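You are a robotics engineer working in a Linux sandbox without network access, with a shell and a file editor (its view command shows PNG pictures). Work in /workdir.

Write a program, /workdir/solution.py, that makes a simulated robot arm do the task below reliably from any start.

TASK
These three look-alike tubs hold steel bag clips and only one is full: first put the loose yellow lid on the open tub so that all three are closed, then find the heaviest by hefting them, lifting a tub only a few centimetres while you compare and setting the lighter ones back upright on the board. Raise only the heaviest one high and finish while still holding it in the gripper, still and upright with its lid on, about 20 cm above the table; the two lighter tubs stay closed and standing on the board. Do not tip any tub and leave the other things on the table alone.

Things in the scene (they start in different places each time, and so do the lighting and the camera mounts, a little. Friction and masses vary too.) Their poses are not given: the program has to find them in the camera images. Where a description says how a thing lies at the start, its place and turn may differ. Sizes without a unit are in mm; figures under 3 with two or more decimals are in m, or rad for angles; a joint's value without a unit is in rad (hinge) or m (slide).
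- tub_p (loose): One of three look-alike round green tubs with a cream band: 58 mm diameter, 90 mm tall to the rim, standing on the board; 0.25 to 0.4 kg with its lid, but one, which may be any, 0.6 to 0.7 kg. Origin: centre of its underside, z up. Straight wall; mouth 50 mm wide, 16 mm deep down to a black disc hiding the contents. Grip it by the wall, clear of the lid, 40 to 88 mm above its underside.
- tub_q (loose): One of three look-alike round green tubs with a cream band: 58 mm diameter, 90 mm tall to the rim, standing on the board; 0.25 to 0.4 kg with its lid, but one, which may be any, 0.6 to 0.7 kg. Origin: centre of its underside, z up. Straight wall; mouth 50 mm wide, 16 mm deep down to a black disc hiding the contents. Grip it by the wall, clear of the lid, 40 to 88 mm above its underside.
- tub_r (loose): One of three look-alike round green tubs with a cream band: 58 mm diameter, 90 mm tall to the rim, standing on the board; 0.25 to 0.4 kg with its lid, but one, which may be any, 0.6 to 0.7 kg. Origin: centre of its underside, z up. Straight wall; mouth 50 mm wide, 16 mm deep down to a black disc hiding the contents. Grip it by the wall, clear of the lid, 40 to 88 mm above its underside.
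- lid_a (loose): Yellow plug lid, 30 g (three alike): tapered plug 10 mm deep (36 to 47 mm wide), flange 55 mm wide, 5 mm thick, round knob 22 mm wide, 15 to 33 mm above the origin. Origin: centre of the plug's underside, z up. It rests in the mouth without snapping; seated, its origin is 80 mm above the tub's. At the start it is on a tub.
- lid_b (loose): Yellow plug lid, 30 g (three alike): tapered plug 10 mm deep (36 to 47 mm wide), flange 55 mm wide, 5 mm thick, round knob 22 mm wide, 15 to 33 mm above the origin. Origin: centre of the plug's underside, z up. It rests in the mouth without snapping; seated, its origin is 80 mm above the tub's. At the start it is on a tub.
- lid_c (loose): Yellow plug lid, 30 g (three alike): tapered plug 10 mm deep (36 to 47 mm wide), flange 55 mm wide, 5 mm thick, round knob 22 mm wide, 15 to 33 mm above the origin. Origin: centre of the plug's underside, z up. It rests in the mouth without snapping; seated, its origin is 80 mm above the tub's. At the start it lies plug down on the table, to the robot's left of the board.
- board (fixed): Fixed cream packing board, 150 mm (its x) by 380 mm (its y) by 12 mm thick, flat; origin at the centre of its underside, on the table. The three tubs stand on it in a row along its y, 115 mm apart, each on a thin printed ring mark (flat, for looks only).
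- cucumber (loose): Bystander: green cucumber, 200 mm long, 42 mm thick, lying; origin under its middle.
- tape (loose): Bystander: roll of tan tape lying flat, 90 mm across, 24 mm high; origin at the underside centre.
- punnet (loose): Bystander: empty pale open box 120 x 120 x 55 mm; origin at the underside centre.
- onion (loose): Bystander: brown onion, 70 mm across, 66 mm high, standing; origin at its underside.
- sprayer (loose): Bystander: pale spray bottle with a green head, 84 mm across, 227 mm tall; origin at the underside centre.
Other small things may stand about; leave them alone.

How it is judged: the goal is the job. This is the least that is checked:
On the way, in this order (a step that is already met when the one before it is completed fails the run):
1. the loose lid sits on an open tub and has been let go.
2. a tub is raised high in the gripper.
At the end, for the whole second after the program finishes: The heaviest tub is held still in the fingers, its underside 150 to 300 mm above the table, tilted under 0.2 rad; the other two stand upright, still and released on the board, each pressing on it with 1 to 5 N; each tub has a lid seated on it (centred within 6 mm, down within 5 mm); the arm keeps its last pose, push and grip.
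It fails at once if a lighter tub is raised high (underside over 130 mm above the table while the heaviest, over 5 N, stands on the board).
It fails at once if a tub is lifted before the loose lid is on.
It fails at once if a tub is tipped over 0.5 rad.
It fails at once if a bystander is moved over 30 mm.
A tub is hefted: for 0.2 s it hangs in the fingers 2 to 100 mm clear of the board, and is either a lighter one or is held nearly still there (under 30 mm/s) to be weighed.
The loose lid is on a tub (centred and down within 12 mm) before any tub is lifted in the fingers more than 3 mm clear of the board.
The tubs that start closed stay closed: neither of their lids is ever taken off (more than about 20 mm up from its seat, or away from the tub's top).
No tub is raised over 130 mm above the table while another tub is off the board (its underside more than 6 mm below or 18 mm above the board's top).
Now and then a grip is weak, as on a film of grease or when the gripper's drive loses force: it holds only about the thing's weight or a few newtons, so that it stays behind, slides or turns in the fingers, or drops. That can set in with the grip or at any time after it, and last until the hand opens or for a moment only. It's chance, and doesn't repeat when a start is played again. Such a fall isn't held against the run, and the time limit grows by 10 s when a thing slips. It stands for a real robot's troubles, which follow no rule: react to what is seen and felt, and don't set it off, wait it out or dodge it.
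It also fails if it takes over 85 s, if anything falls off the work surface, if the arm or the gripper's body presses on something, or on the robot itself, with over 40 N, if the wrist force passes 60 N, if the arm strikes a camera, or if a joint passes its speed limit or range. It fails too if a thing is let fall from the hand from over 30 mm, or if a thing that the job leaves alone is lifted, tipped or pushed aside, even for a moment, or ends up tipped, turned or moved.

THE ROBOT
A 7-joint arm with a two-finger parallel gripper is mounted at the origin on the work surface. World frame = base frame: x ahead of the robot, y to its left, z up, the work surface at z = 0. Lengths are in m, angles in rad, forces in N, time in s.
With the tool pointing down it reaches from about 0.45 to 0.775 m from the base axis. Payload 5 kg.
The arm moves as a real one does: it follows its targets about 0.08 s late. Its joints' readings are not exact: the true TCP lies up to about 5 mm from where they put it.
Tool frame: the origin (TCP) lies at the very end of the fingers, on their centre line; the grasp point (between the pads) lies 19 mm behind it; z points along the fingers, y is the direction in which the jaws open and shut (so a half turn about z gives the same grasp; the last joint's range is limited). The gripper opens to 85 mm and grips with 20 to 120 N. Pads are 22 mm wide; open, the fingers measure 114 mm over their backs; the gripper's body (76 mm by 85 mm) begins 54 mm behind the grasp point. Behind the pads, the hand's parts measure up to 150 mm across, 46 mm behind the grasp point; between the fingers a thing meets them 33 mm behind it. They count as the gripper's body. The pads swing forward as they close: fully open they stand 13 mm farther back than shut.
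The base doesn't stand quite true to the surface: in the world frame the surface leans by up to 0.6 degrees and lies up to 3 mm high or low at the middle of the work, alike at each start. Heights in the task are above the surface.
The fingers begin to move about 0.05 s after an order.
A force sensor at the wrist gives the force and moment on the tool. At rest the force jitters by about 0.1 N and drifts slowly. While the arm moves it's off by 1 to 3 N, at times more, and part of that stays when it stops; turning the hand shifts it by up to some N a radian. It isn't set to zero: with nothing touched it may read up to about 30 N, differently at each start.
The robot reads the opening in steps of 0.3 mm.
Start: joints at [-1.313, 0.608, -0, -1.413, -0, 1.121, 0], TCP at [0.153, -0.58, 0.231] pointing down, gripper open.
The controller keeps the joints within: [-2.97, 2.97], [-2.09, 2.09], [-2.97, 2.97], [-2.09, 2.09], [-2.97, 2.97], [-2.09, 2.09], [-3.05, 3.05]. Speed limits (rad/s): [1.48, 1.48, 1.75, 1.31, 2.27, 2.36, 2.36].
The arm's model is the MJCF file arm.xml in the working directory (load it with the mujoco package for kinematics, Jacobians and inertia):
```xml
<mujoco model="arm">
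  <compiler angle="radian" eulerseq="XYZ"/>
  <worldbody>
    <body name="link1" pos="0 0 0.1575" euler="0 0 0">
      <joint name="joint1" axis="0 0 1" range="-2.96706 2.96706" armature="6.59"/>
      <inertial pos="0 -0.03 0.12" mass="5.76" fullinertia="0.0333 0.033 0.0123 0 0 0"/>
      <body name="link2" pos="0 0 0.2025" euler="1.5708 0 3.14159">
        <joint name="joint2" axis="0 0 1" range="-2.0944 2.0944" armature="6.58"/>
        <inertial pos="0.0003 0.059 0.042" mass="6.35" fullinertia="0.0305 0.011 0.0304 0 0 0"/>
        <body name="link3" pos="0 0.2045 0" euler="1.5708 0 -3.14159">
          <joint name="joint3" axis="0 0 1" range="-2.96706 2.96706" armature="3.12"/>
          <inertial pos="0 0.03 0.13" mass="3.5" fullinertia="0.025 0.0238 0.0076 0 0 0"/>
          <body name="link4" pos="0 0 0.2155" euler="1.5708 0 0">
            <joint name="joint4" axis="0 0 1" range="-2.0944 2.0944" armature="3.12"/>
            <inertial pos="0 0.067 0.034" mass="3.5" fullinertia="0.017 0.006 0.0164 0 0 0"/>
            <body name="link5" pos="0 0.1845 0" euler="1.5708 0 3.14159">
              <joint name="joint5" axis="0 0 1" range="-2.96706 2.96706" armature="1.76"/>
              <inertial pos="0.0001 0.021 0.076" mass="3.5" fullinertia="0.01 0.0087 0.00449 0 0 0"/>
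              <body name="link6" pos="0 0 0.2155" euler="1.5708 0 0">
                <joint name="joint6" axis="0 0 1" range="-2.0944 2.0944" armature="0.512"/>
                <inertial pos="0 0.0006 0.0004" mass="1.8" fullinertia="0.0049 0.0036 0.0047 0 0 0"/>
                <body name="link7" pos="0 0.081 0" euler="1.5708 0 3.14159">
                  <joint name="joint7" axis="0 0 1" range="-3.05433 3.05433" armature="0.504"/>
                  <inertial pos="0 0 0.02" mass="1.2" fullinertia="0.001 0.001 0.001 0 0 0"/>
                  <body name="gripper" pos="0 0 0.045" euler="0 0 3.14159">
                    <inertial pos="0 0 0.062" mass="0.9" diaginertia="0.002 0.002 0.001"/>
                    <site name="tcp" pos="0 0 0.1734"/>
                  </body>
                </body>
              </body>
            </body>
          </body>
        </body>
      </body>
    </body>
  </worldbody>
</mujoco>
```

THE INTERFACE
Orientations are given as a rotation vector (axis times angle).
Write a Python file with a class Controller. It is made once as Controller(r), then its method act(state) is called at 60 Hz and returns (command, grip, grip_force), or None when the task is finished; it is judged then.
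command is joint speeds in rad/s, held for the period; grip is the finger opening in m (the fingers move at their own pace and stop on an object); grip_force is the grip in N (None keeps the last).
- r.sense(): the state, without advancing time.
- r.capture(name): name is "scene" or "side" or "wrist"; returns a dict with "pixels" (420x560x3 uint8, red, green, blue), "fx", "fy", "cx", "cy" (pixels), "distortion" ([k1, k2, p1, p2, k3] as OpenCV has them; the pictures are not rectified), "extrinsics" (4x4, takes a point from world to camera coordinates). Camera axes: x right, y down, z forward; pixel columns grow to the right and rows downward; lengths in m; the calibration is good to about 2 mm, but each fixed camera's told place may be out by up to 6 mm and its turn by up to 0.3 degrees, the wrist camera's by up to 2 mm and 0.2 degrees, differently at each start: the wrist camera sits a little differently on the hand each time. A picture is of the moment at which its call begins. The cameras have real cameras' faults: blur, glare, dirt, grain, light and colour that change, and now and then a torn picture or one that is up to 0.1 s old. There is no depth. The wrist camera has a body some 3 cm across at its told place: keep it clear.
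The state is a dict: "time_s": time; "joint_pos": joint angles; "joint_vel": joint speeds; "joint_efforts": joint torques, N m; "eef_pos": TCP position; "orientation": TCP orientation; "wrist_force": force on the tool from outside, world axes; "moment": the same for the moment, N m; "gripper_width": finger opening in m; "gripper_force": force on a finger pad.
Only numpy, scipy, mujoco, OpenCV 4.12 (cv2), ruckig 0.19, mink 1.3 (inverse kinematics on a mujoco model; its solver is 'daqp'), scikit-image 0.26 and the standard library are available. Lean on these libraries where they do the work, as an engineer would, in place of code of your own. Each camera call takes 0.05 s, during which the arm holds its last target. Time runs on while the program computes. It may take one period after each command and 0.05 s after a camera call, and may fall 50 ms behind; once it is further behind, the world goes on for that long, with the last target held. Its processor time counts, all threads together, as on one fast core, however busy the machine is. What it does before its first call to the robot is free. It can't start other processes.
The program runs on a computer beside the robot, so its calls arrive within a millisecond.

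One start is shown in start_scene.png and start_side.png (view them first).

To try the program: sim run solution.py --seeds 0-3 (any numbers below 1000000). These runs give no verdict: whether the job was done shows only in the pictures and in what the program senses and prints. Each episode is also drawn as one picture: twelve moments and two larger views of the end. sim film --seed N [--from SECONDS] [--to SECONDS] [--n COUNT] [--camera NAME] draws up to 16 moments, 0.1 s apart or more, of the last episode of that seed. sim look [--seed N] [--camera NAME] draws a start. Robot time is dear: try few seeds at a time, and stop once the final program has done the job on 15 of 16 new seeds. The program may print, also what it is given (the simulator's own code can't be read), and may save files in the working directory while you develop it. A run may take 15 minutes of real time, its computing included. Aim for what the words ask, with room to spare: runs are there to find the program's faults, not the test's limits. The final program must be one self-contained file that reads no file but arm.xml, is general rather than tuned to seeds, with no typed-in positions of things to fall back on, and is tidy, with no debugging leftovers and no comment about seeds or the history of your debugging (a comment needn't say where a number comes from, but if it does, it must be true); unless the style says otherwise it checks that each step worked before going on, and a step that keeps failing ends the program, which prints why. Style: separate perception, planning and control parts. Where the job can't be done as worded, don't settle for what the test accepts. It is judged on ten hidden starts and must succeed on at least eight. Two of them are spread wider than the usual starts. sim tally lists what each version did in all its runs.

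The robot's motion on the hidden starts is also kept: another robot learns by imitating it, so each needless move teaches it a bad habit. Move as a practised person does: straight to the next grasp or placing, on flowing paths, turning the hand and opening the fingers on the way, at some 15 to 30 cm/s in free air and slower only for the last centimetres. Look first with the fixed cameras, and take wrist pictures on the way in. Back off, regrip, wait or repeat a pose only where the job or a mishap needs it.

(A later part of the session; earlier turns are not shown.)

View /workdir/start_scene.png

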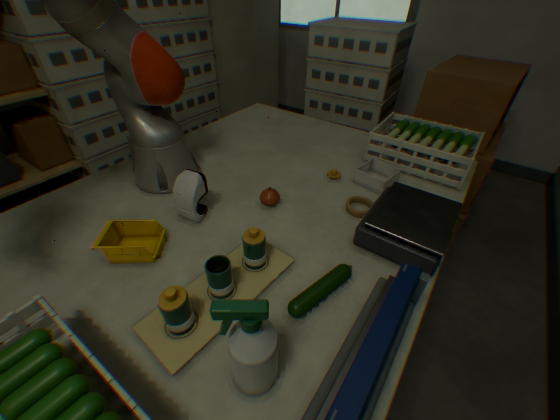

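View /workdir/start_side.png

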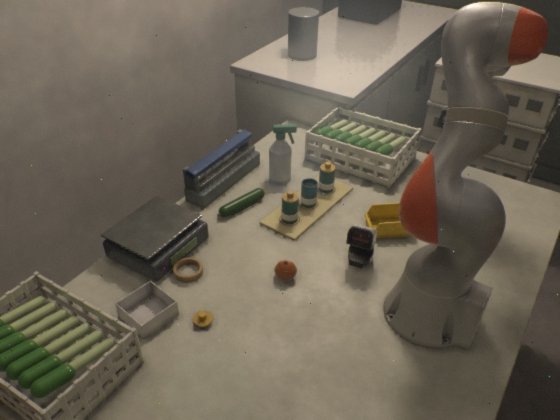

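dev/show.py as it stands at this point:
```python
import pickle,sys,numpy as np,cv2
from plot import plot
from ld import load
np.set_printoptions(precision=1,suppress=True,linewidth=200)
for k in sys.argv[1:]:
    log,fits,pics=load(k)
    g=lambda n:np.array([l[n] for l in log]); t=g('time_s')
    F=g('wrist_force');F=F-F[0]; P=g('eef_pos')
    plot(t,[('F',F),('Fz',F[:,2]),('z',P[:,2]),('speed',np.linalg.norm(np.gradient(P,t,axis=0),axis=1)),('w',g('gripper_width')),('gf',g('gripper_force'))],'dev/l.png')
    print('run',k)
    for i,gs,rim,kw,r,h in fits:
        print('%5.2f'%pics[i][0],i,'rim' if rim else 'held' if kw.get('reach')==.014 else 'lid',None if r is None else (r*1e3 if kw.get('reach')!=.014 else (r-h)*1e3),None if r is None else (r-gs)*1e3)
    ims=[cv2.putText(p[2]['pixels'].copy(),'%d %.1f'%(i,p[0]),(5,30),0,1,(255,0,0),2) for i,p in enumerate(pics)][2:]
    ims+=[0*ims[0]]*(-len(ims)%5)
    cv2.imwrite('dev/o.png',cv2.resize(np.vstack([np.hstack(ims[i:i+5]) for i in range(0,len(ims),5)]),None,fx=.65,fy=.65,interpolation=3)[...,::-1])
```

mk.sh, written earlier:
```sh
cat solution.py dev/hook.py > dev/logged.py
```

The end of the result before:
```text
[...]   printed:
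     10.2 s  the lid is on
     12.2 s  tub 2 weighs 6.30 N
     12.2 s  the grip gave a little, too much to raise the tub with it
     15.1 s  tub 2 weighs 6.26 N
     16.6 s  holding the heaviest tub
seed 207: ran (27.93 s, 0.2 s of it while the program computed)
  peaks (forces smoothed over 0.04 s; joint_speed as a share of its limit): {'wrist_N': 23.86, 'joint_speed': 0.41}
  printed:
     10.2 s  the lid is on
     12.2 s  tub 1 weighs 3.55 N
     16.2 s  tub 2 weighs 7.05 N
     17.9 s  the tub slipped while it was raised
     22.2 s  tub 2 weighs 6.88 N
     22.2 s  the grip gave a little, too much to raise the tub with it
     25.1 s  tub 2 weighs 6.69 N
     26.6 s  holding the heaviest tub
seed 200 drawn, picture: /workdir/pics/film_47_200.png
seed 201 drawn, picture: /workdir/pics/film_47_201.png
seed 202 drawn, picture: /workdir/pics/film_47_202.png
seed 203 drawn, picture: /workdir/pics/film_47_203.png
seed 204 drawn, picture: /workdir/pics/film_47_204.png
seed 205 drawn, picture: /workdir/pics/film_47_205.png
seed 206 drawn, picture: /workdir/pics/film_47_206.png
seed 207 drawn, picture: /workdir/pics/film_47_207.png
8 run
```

```bash
cd /workdir; sim run solution.py --seeds 208-215; python - <<'E'
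import cv2,glob,numpy as np
for h in (0,1):
    o=[]
    for s in range(200+8*h,208+8*h):
        im=cv2.imread(glob.glob(f'pics/film_*_{s}.png')[0])[675:]; im=cv2.resize(im,None,fx=.8,fy=.8,interpolation=3)
        o.append(cv2.putText(im,str(s),(100,30),0,1,(0,0,255),2))
    cv2.imwrite(f'dev/e{h}.png',np.vstack([np.hstack(o[i:i+2]) for i in range(0,8,2)]))
E
```

View /workdir/dev/e0.png

View /workdir/dev/e1.png

```text
seed 208: ran (14.51 s, 0.23 s of it while the program computed)
  peaks (forces smoothed over 0.04 s; joint_speed as a share of its limit): {'wrist_N': 13.26, 'joint_speed': 0.4}
  printed:
      9.7 s  the lid is on
     11.7 s  tub 1 weighs 6.32 N
     13.2 s  holding the heaviest tub
seed 209: ran (15.18 s, 0.23 s of it while the program computed)
  peaks (forces smoothed over 0.04 s; joint_speed as a share of its limit): {'wrist_N': 10.82, 'joint_speed': 0.47}
  printed:
     10.3 s  the lid is on
     12.4 s  tub 1 weighs 6.69 N
     13.8 s  holding the heaviest tub
seed 210: ran (23.04 s, 0.21 s of it while the program computed)
  peaks (forces smoothed over 0.04 s; joint_speed as a share of its limit): {'wrist_N': 19.35, 'joint_speed': 0.41}
  printed:
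      5.8 s  the lid slipped from the fingers
     10.3 s  the lid is on
     12.3 s  tub 3 weighs 3.78 N
     16.3 s  tub 2 weighs 3.79 N
     20.2 s  tub 1 weighs 6.47 N
     21.7 s  holding the heaviest tub
seed 211: ran (17.18 s, 0.17 s of it while the program computed)
  peaks (forces smoothed over 0.04 s; joint_speed as a share of its limit): {'wrist_N': 18.38, 'joint_speed': 0.4}
  printed:
      8.3 s  the lid is on
     10.4 s  tub 2 weighs 2.98 N
     14.4 s  tub 3 weighs 6.49 N
     15.8 s  holding the heaviest tub
seed 212: ran (13.52 s, 0.3 s of it while the program computed)
  peaks (forces smoothed over 0.04 s; joint_speed as a share of its limit): {'wrist_N': 14.01, 'joint_speed': 0.4}
  printed:
      8.7 s  the lid is on
     10.7 s  tub 3 weighs 6.57 N
     12.2 s  holding the heaviest tub
seed 213: ran (23.29 s, 0.14 s of it while the program computed)
  peaks (forces smoothed over 0.04 s; joint_speed as a share of its limit): {'wrist_N': 17.59, 'joint_speed': 0.45}
  printed:
      9.9 s  the lid is on
     11.9 s  tub 2 weighs 3.11 N
     15.9 s  tub 3 weighs 3.63 N
     20.5 s  tub 1 weighs 6.54 N
     21.9 s  holding the heaviest tub
seed 214: ran (32.32 s, 0.19 s of it while the program computed)
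  peaks (forces smoothed over 0.04 s; joint_speed as a share of its limit): {'wrist_N': 19.15, 'joint_speed': 0.4}
  printed:
      9.2 s  the lid is on
     11.2 s  tub 3 weighs 3.49 N
     15.2 s  tub 2 weighs 6.24 N
     16.9 s  the tub slipped while it was raised
     21.2 s  tub 2 weighs 6.29 N
     21.2 s  the grip gave a little, too much to raise the tub with it
     24.0 s  tub 2 weighs 6.21 N
     24.0 s  the grip gave a little, too much to raise the tub with it
     26.9 s  the tub slipped while it was hefted
     29.5 s  tub 2 weighs 6.37 N
     31.0 s  holding the heaviest tub
seed 215: ran (23.37 s, 0.1 s of it while the program computed)
  peaks (forces smoothed over 0.04 s; joint_speed as a share of its limit): {'wrist_N': 21.9, 'joint_speed': 0.51}
  printed:
     10.0 s  the lid is on
     12.0 s  tub 2 weighs 3.46 N
     16.0 s  tub 3 weighs 3.17 N
     20.6 s  tub 1 weighs 6.51 N
     22.0 s  holding the heaviest tub
seed 208 drawn, picture: /workdir/pics/film_55_208.png
seed 209 drawn, picture: /workdir/pics/film_55_209.png
seed 210 drawn, picture: /workdir/pics/film_55_210.png
seed 211 drawn, picture: /workdir/pics/film_55_211.png
seed 212 drawn, picture: /workdir/pics/film_55_212.png
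seed 213 drawn, picture: /workdir/pics/film_55_213.png
seed 214 drawn, picture: /workdir/pics/film_55_214.png
seed 215 drawn, picture: /workdir/pics/film_55_215.png
8 run
```

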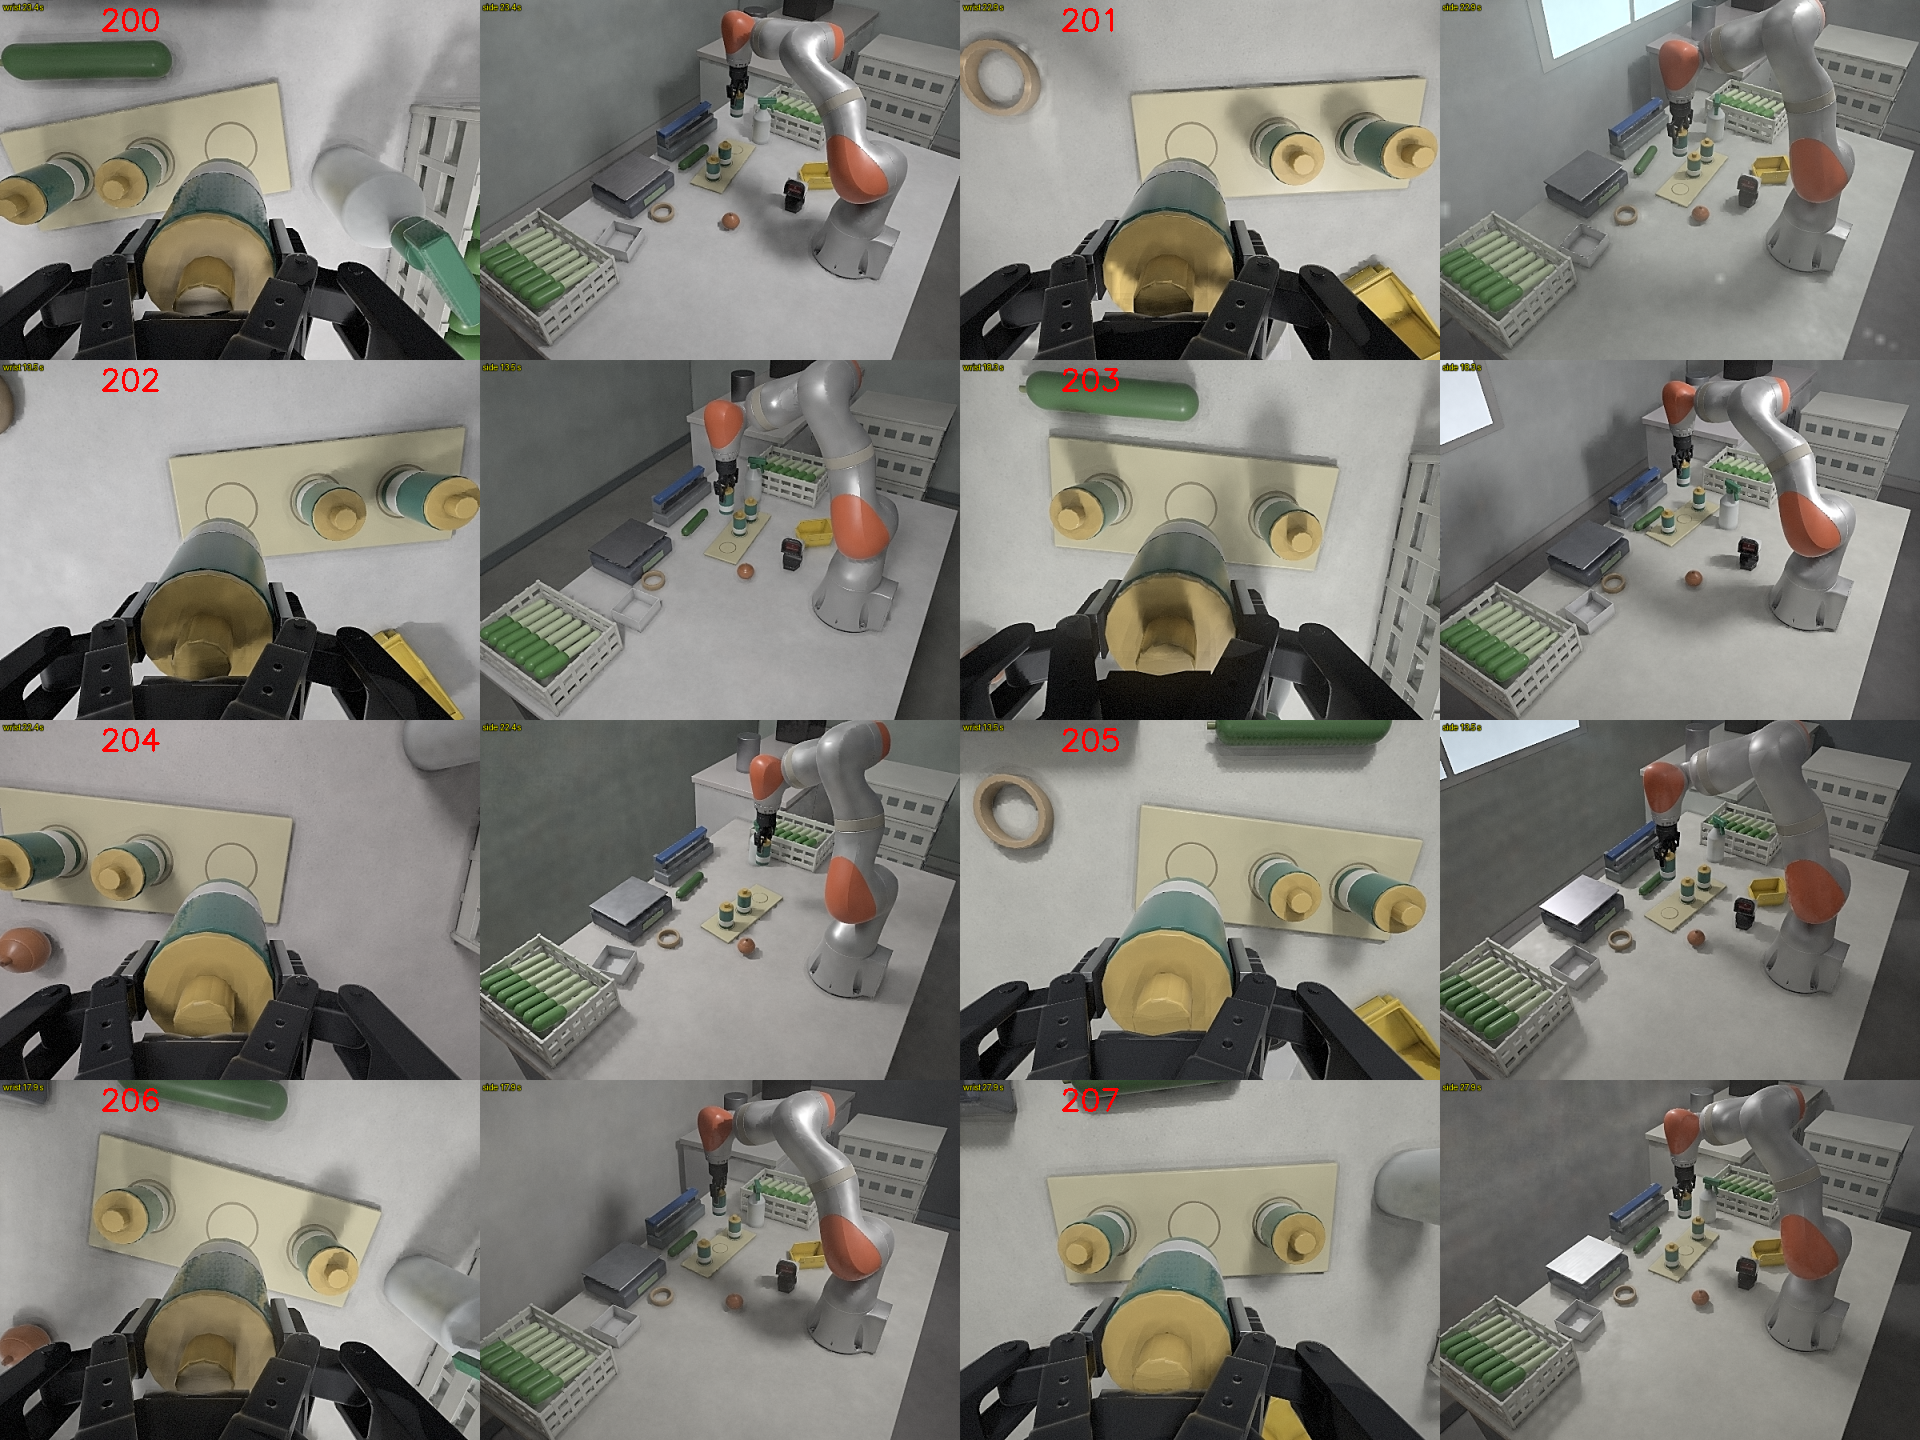

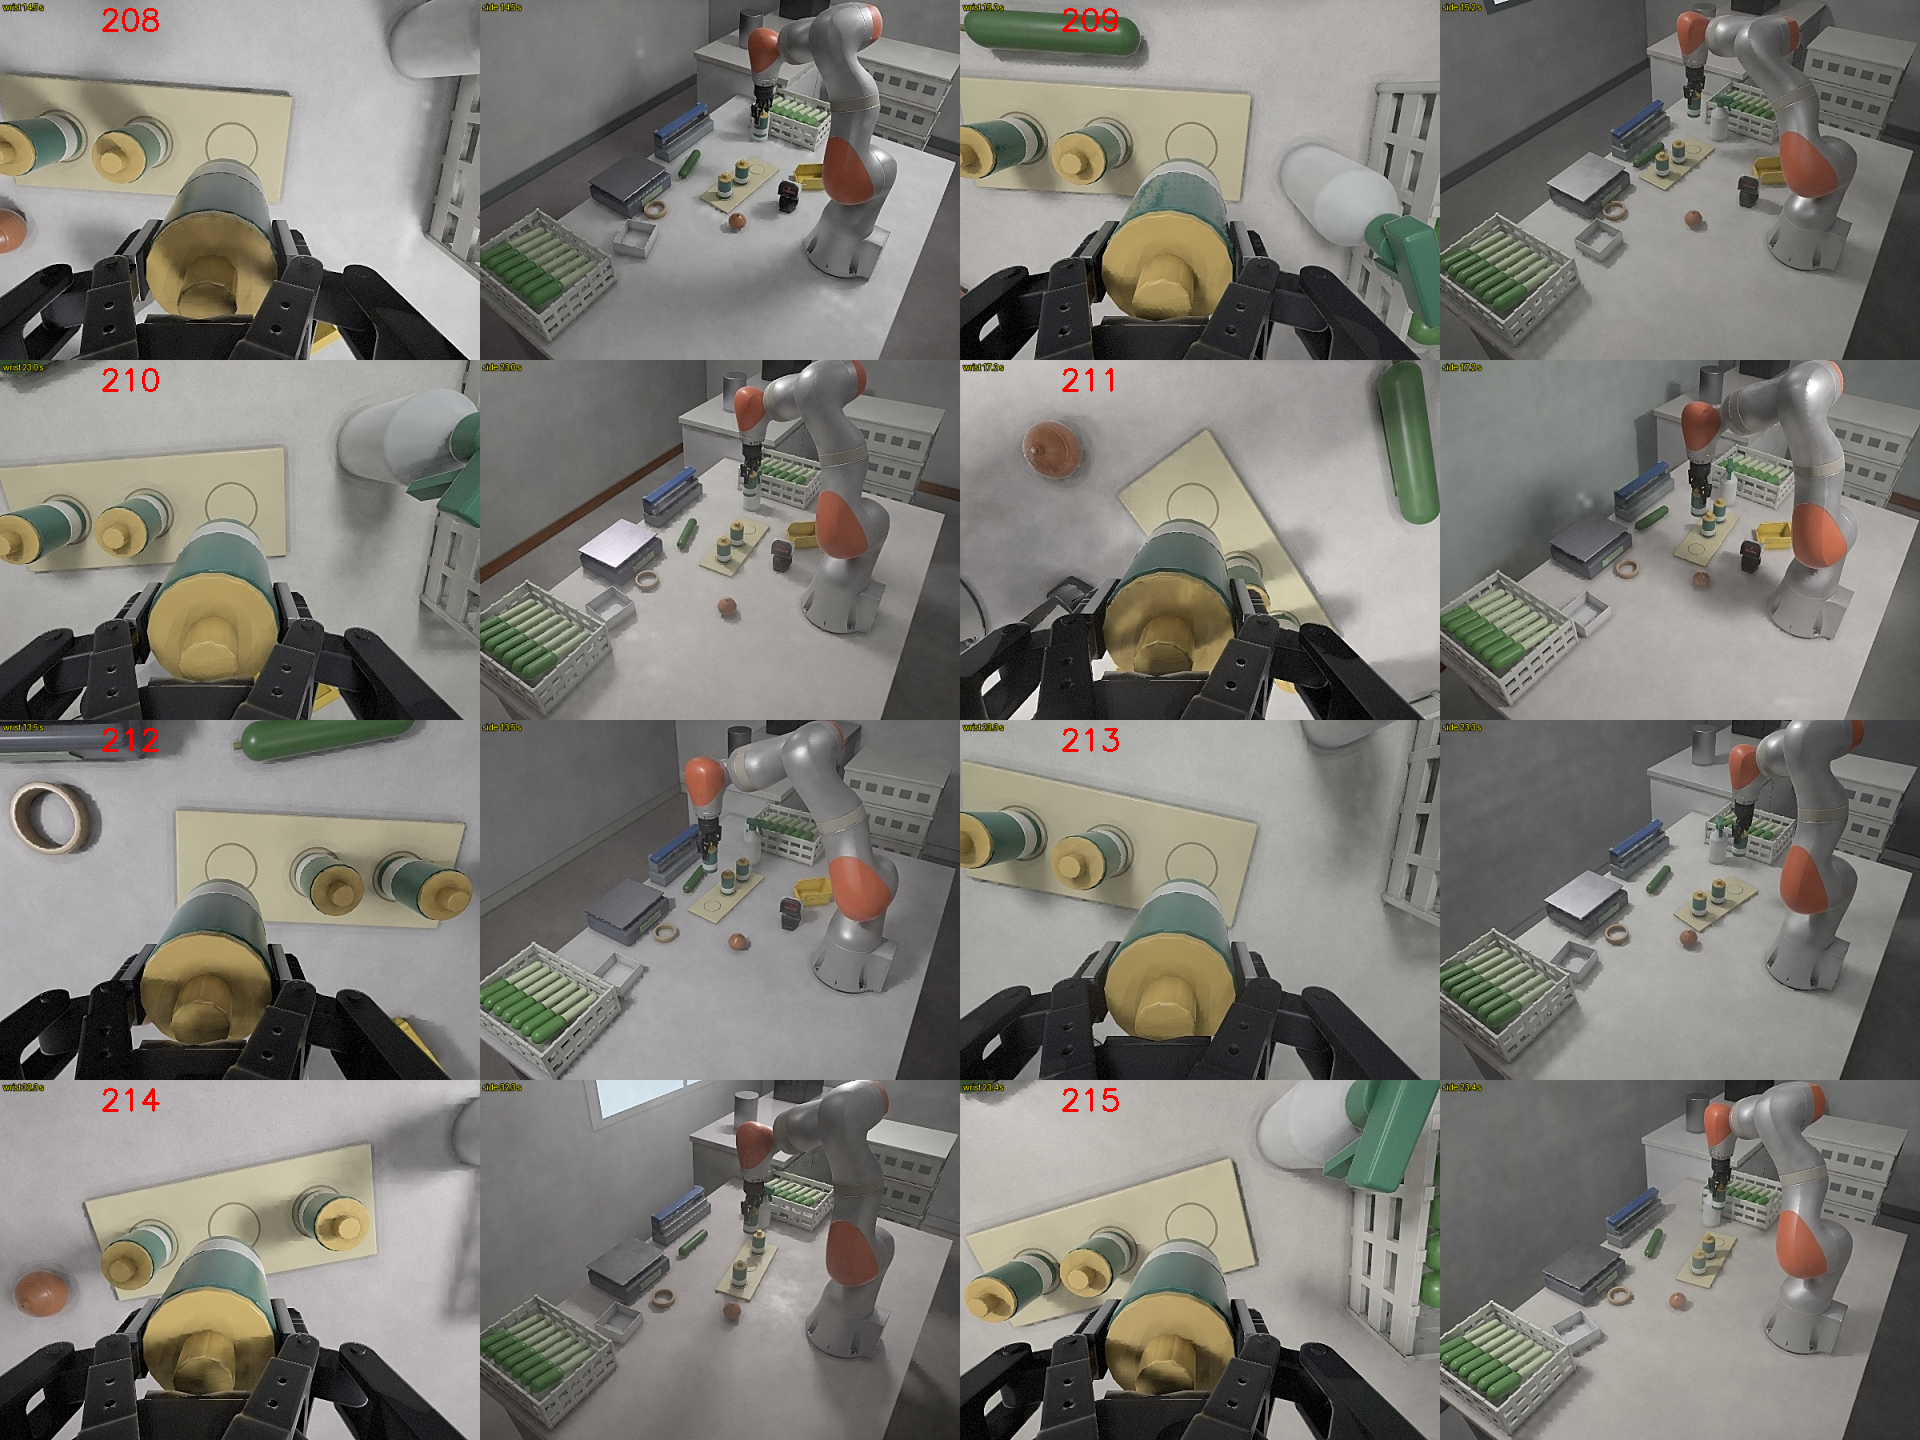

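```bash
cd /workdir; sh dev/mk.sh; sim run dev/logged.py --seeds 207| grep -v drawn; sim run dev/logged.py --seeds 214 | grep -v drawn; python dev/show.py 18 19
```

View /workdir/dev/o.png

```text
seed 207: ran (21.73 s, 0.27 s of it while the program computed)
  peaks (forces smoothed over 0.04 s; joint_speed as a share of its limit): {'wrist_N': 13.51, 'joint_speed': 0.41}
  printed:
    log 18
     10.3 s  the lid is on
     12.3 s  tub 1 weighs 3.53 N
     16.2 s  tub 2 weighs 7.10 N
     16.2 s  the grip gave a little, too much to raise the tub with it
     18.9 s  tub 2 weighs 6.71 N
     20.4 s  holding the heaviest tub
1 run
seed 214: ran (24.07 s, 0.21 s of it while the program computed)
  peaks (forces smoothed over 0.04 s; joint_speed as a share of its limit): {'wrist_N': 19.25, 'joint_speed': 0.4}
  printed:
    log 19
      9.2 s  the lid is on
     11.2 s  tub 3 weighs 3.48 N
     15.2 s  tub 2 weighs 6.11 N
     16.9 s  the tub slipped while it was raised
     21.3 s  tub 2 weighs 6.25 N
     22.7 s  holding the heaviest tub
1 run
run 18
 4.43 3 lid [464.5 363.4  12.8] [ 4.5  7.4 -2.2]
 4.72 4 lid [464.5 363.2  12.1] [ 4.5  7.2 -2.9]
 4.98 5 lid [464.3 363.    7. ] [ 4.3  7.  -8. ]
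 8.77 6 held [-0.7  2.1 -7.1] [-0.7  2.1 -1.1]
 8.77 6 lid [ 580.  -141.5  107.5] [8.  2.5 3.4]
 8.77 6 rim [ 586.4 -255.8  102.5] [11.   3.1  0. ]
 9.02 7 held [-0.4  2.1 -6.6] [ 0.3 -0.1  0.5]
 9.02 7 lid [ 579.4 -141.5  107.3] [7.4 2.5 3.3]
 9.02 7 rim [ 585.3 -256.6  102.3] [9.9 2.4 0. ]
 9.27 8 held [ 1.2  1.6 -4.4] [ 1.6 -0.5  2.2]
 9.27 8 lid [ 578.5 -140.6  106.8] [6.5 3.4 2.7]
 9.27 8 rim [ 584.  -256.6  101.8] [8.6 2.4 0. ]
10.28 9 lid [ 582.9 -256.2  106.9] [-1.1  0.4  0.1]
11.42 10 held [-0.5  2.5 37.8] [-0.5  2.5 -0.2]
12.28 11 held [-0.4  2.4 37.8] [ 0.1 -0.  -0. ]
14.03 12 lid [ 578.8 -141.3  106.1] [-1.8  0.3 -0.7]
14.28 13 lid [ 579.7 -141.5  106.7] [-1.   0.1 -0.1]
15.37 14 held [-0.8  2.  37.5] [-0.8  2.  -0.5]
16.23 15 held [-3.4  3.6 30.6] [-2.6  1.5 -6.9]
17.18 16 lid [ 579.2 -139.8  105.9] [-0.4  1.7 -0.8]
18.05 17 held [-0.1  1.8 37.1] [-0.1  1.8 -0.9]
18.92 18 held [-0.   1.8 37.1] [0.1 0.  0. ]
20.38 19 held [ 0.   1.7 37.2] [ 0.  -0.1  0.1]
run 19
 4.34 3 lid [471.4 347.   10.5] [-4.6  3.  -4.5]
 4.62 4 lid [471.6 346.7  11. ] [-4.4  2.7 -4. ]
 4.89 5 lid [471.8 346.5  11.8] [-4.2  2.5 -3.2]
 7.72 6 held [-0.8  0.4 -7.6] [-0.8  0.4 -1.6]
 7.72 6 lid [ 454.1 -126.4   97.9] [ 2.1  1.6 -5.9]
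 7.72 6 rim [432.1  -9.5  92.9] [-0.6  5.1  0. ]
 7.97 7 held [-0.4  0.2 -6.9] [ 0.5 -0.2  0.7]
 7.97 7 lid [ 454.8 -122.8  101.7] [ 2.8  5.2 -2.2]
 7.97 7 rim [432.8  -7.6  96.7] [0.1 7.  0. ]
 8.21 8 held [ 1.  -0.2 -4.9] [ 1.3 -0.4  1.9]
 8.21 8 lid [ 454.6 -121.9  102.8] [ 2.6  6.1 -1. ]
 8.21 8 rim [432.6  -7.3  97.8] [-0.   7.3  0. ]
 9.21 9 lid [431.6  -6.8 103. ] [-1.   0.5  0.1]
10.36 10 held [-0.1  0.8 38.6] [-0.1  0.8  0.6]
11.22 11 held [-0.2  0.7 38.5] [-0.  -0.1 -0.1]
13.01 12 lid [ 454.  -121.1  103.3] [ 2.  -0.5  0.5]
13.26 13 lid [ 453.2 -121.2  103.1] [ 1.2 -0.5  0.3]
14.34 14 held [-0.8  0.7 38.4] [-0.8  0.7  0.4]
15.21 15 held [-0.9  0.5 38.3] [-0.1 -0.1 -0.2]
16.68 16 held [-1.7  2.1 35.7] [-0.9  1.5 -2.6]
16.93 17 held [-1.   0.2 38.4] [ 0.7 -1.9  2.7]
19.66 18 lid [ 452.  -120.6  103.8] [-1.2  0.6  0.7]
20.39 19 held [-0.1  0.6 38. ] [-0.1  0.6  0. ]
21.26 20 held [ 0.   0.5 38. ] [ 0.1 -0.1  0. ]
22.73 21 held [ 0.1  2.1 36.4] [ 0.1  1.6 -1.6]
```

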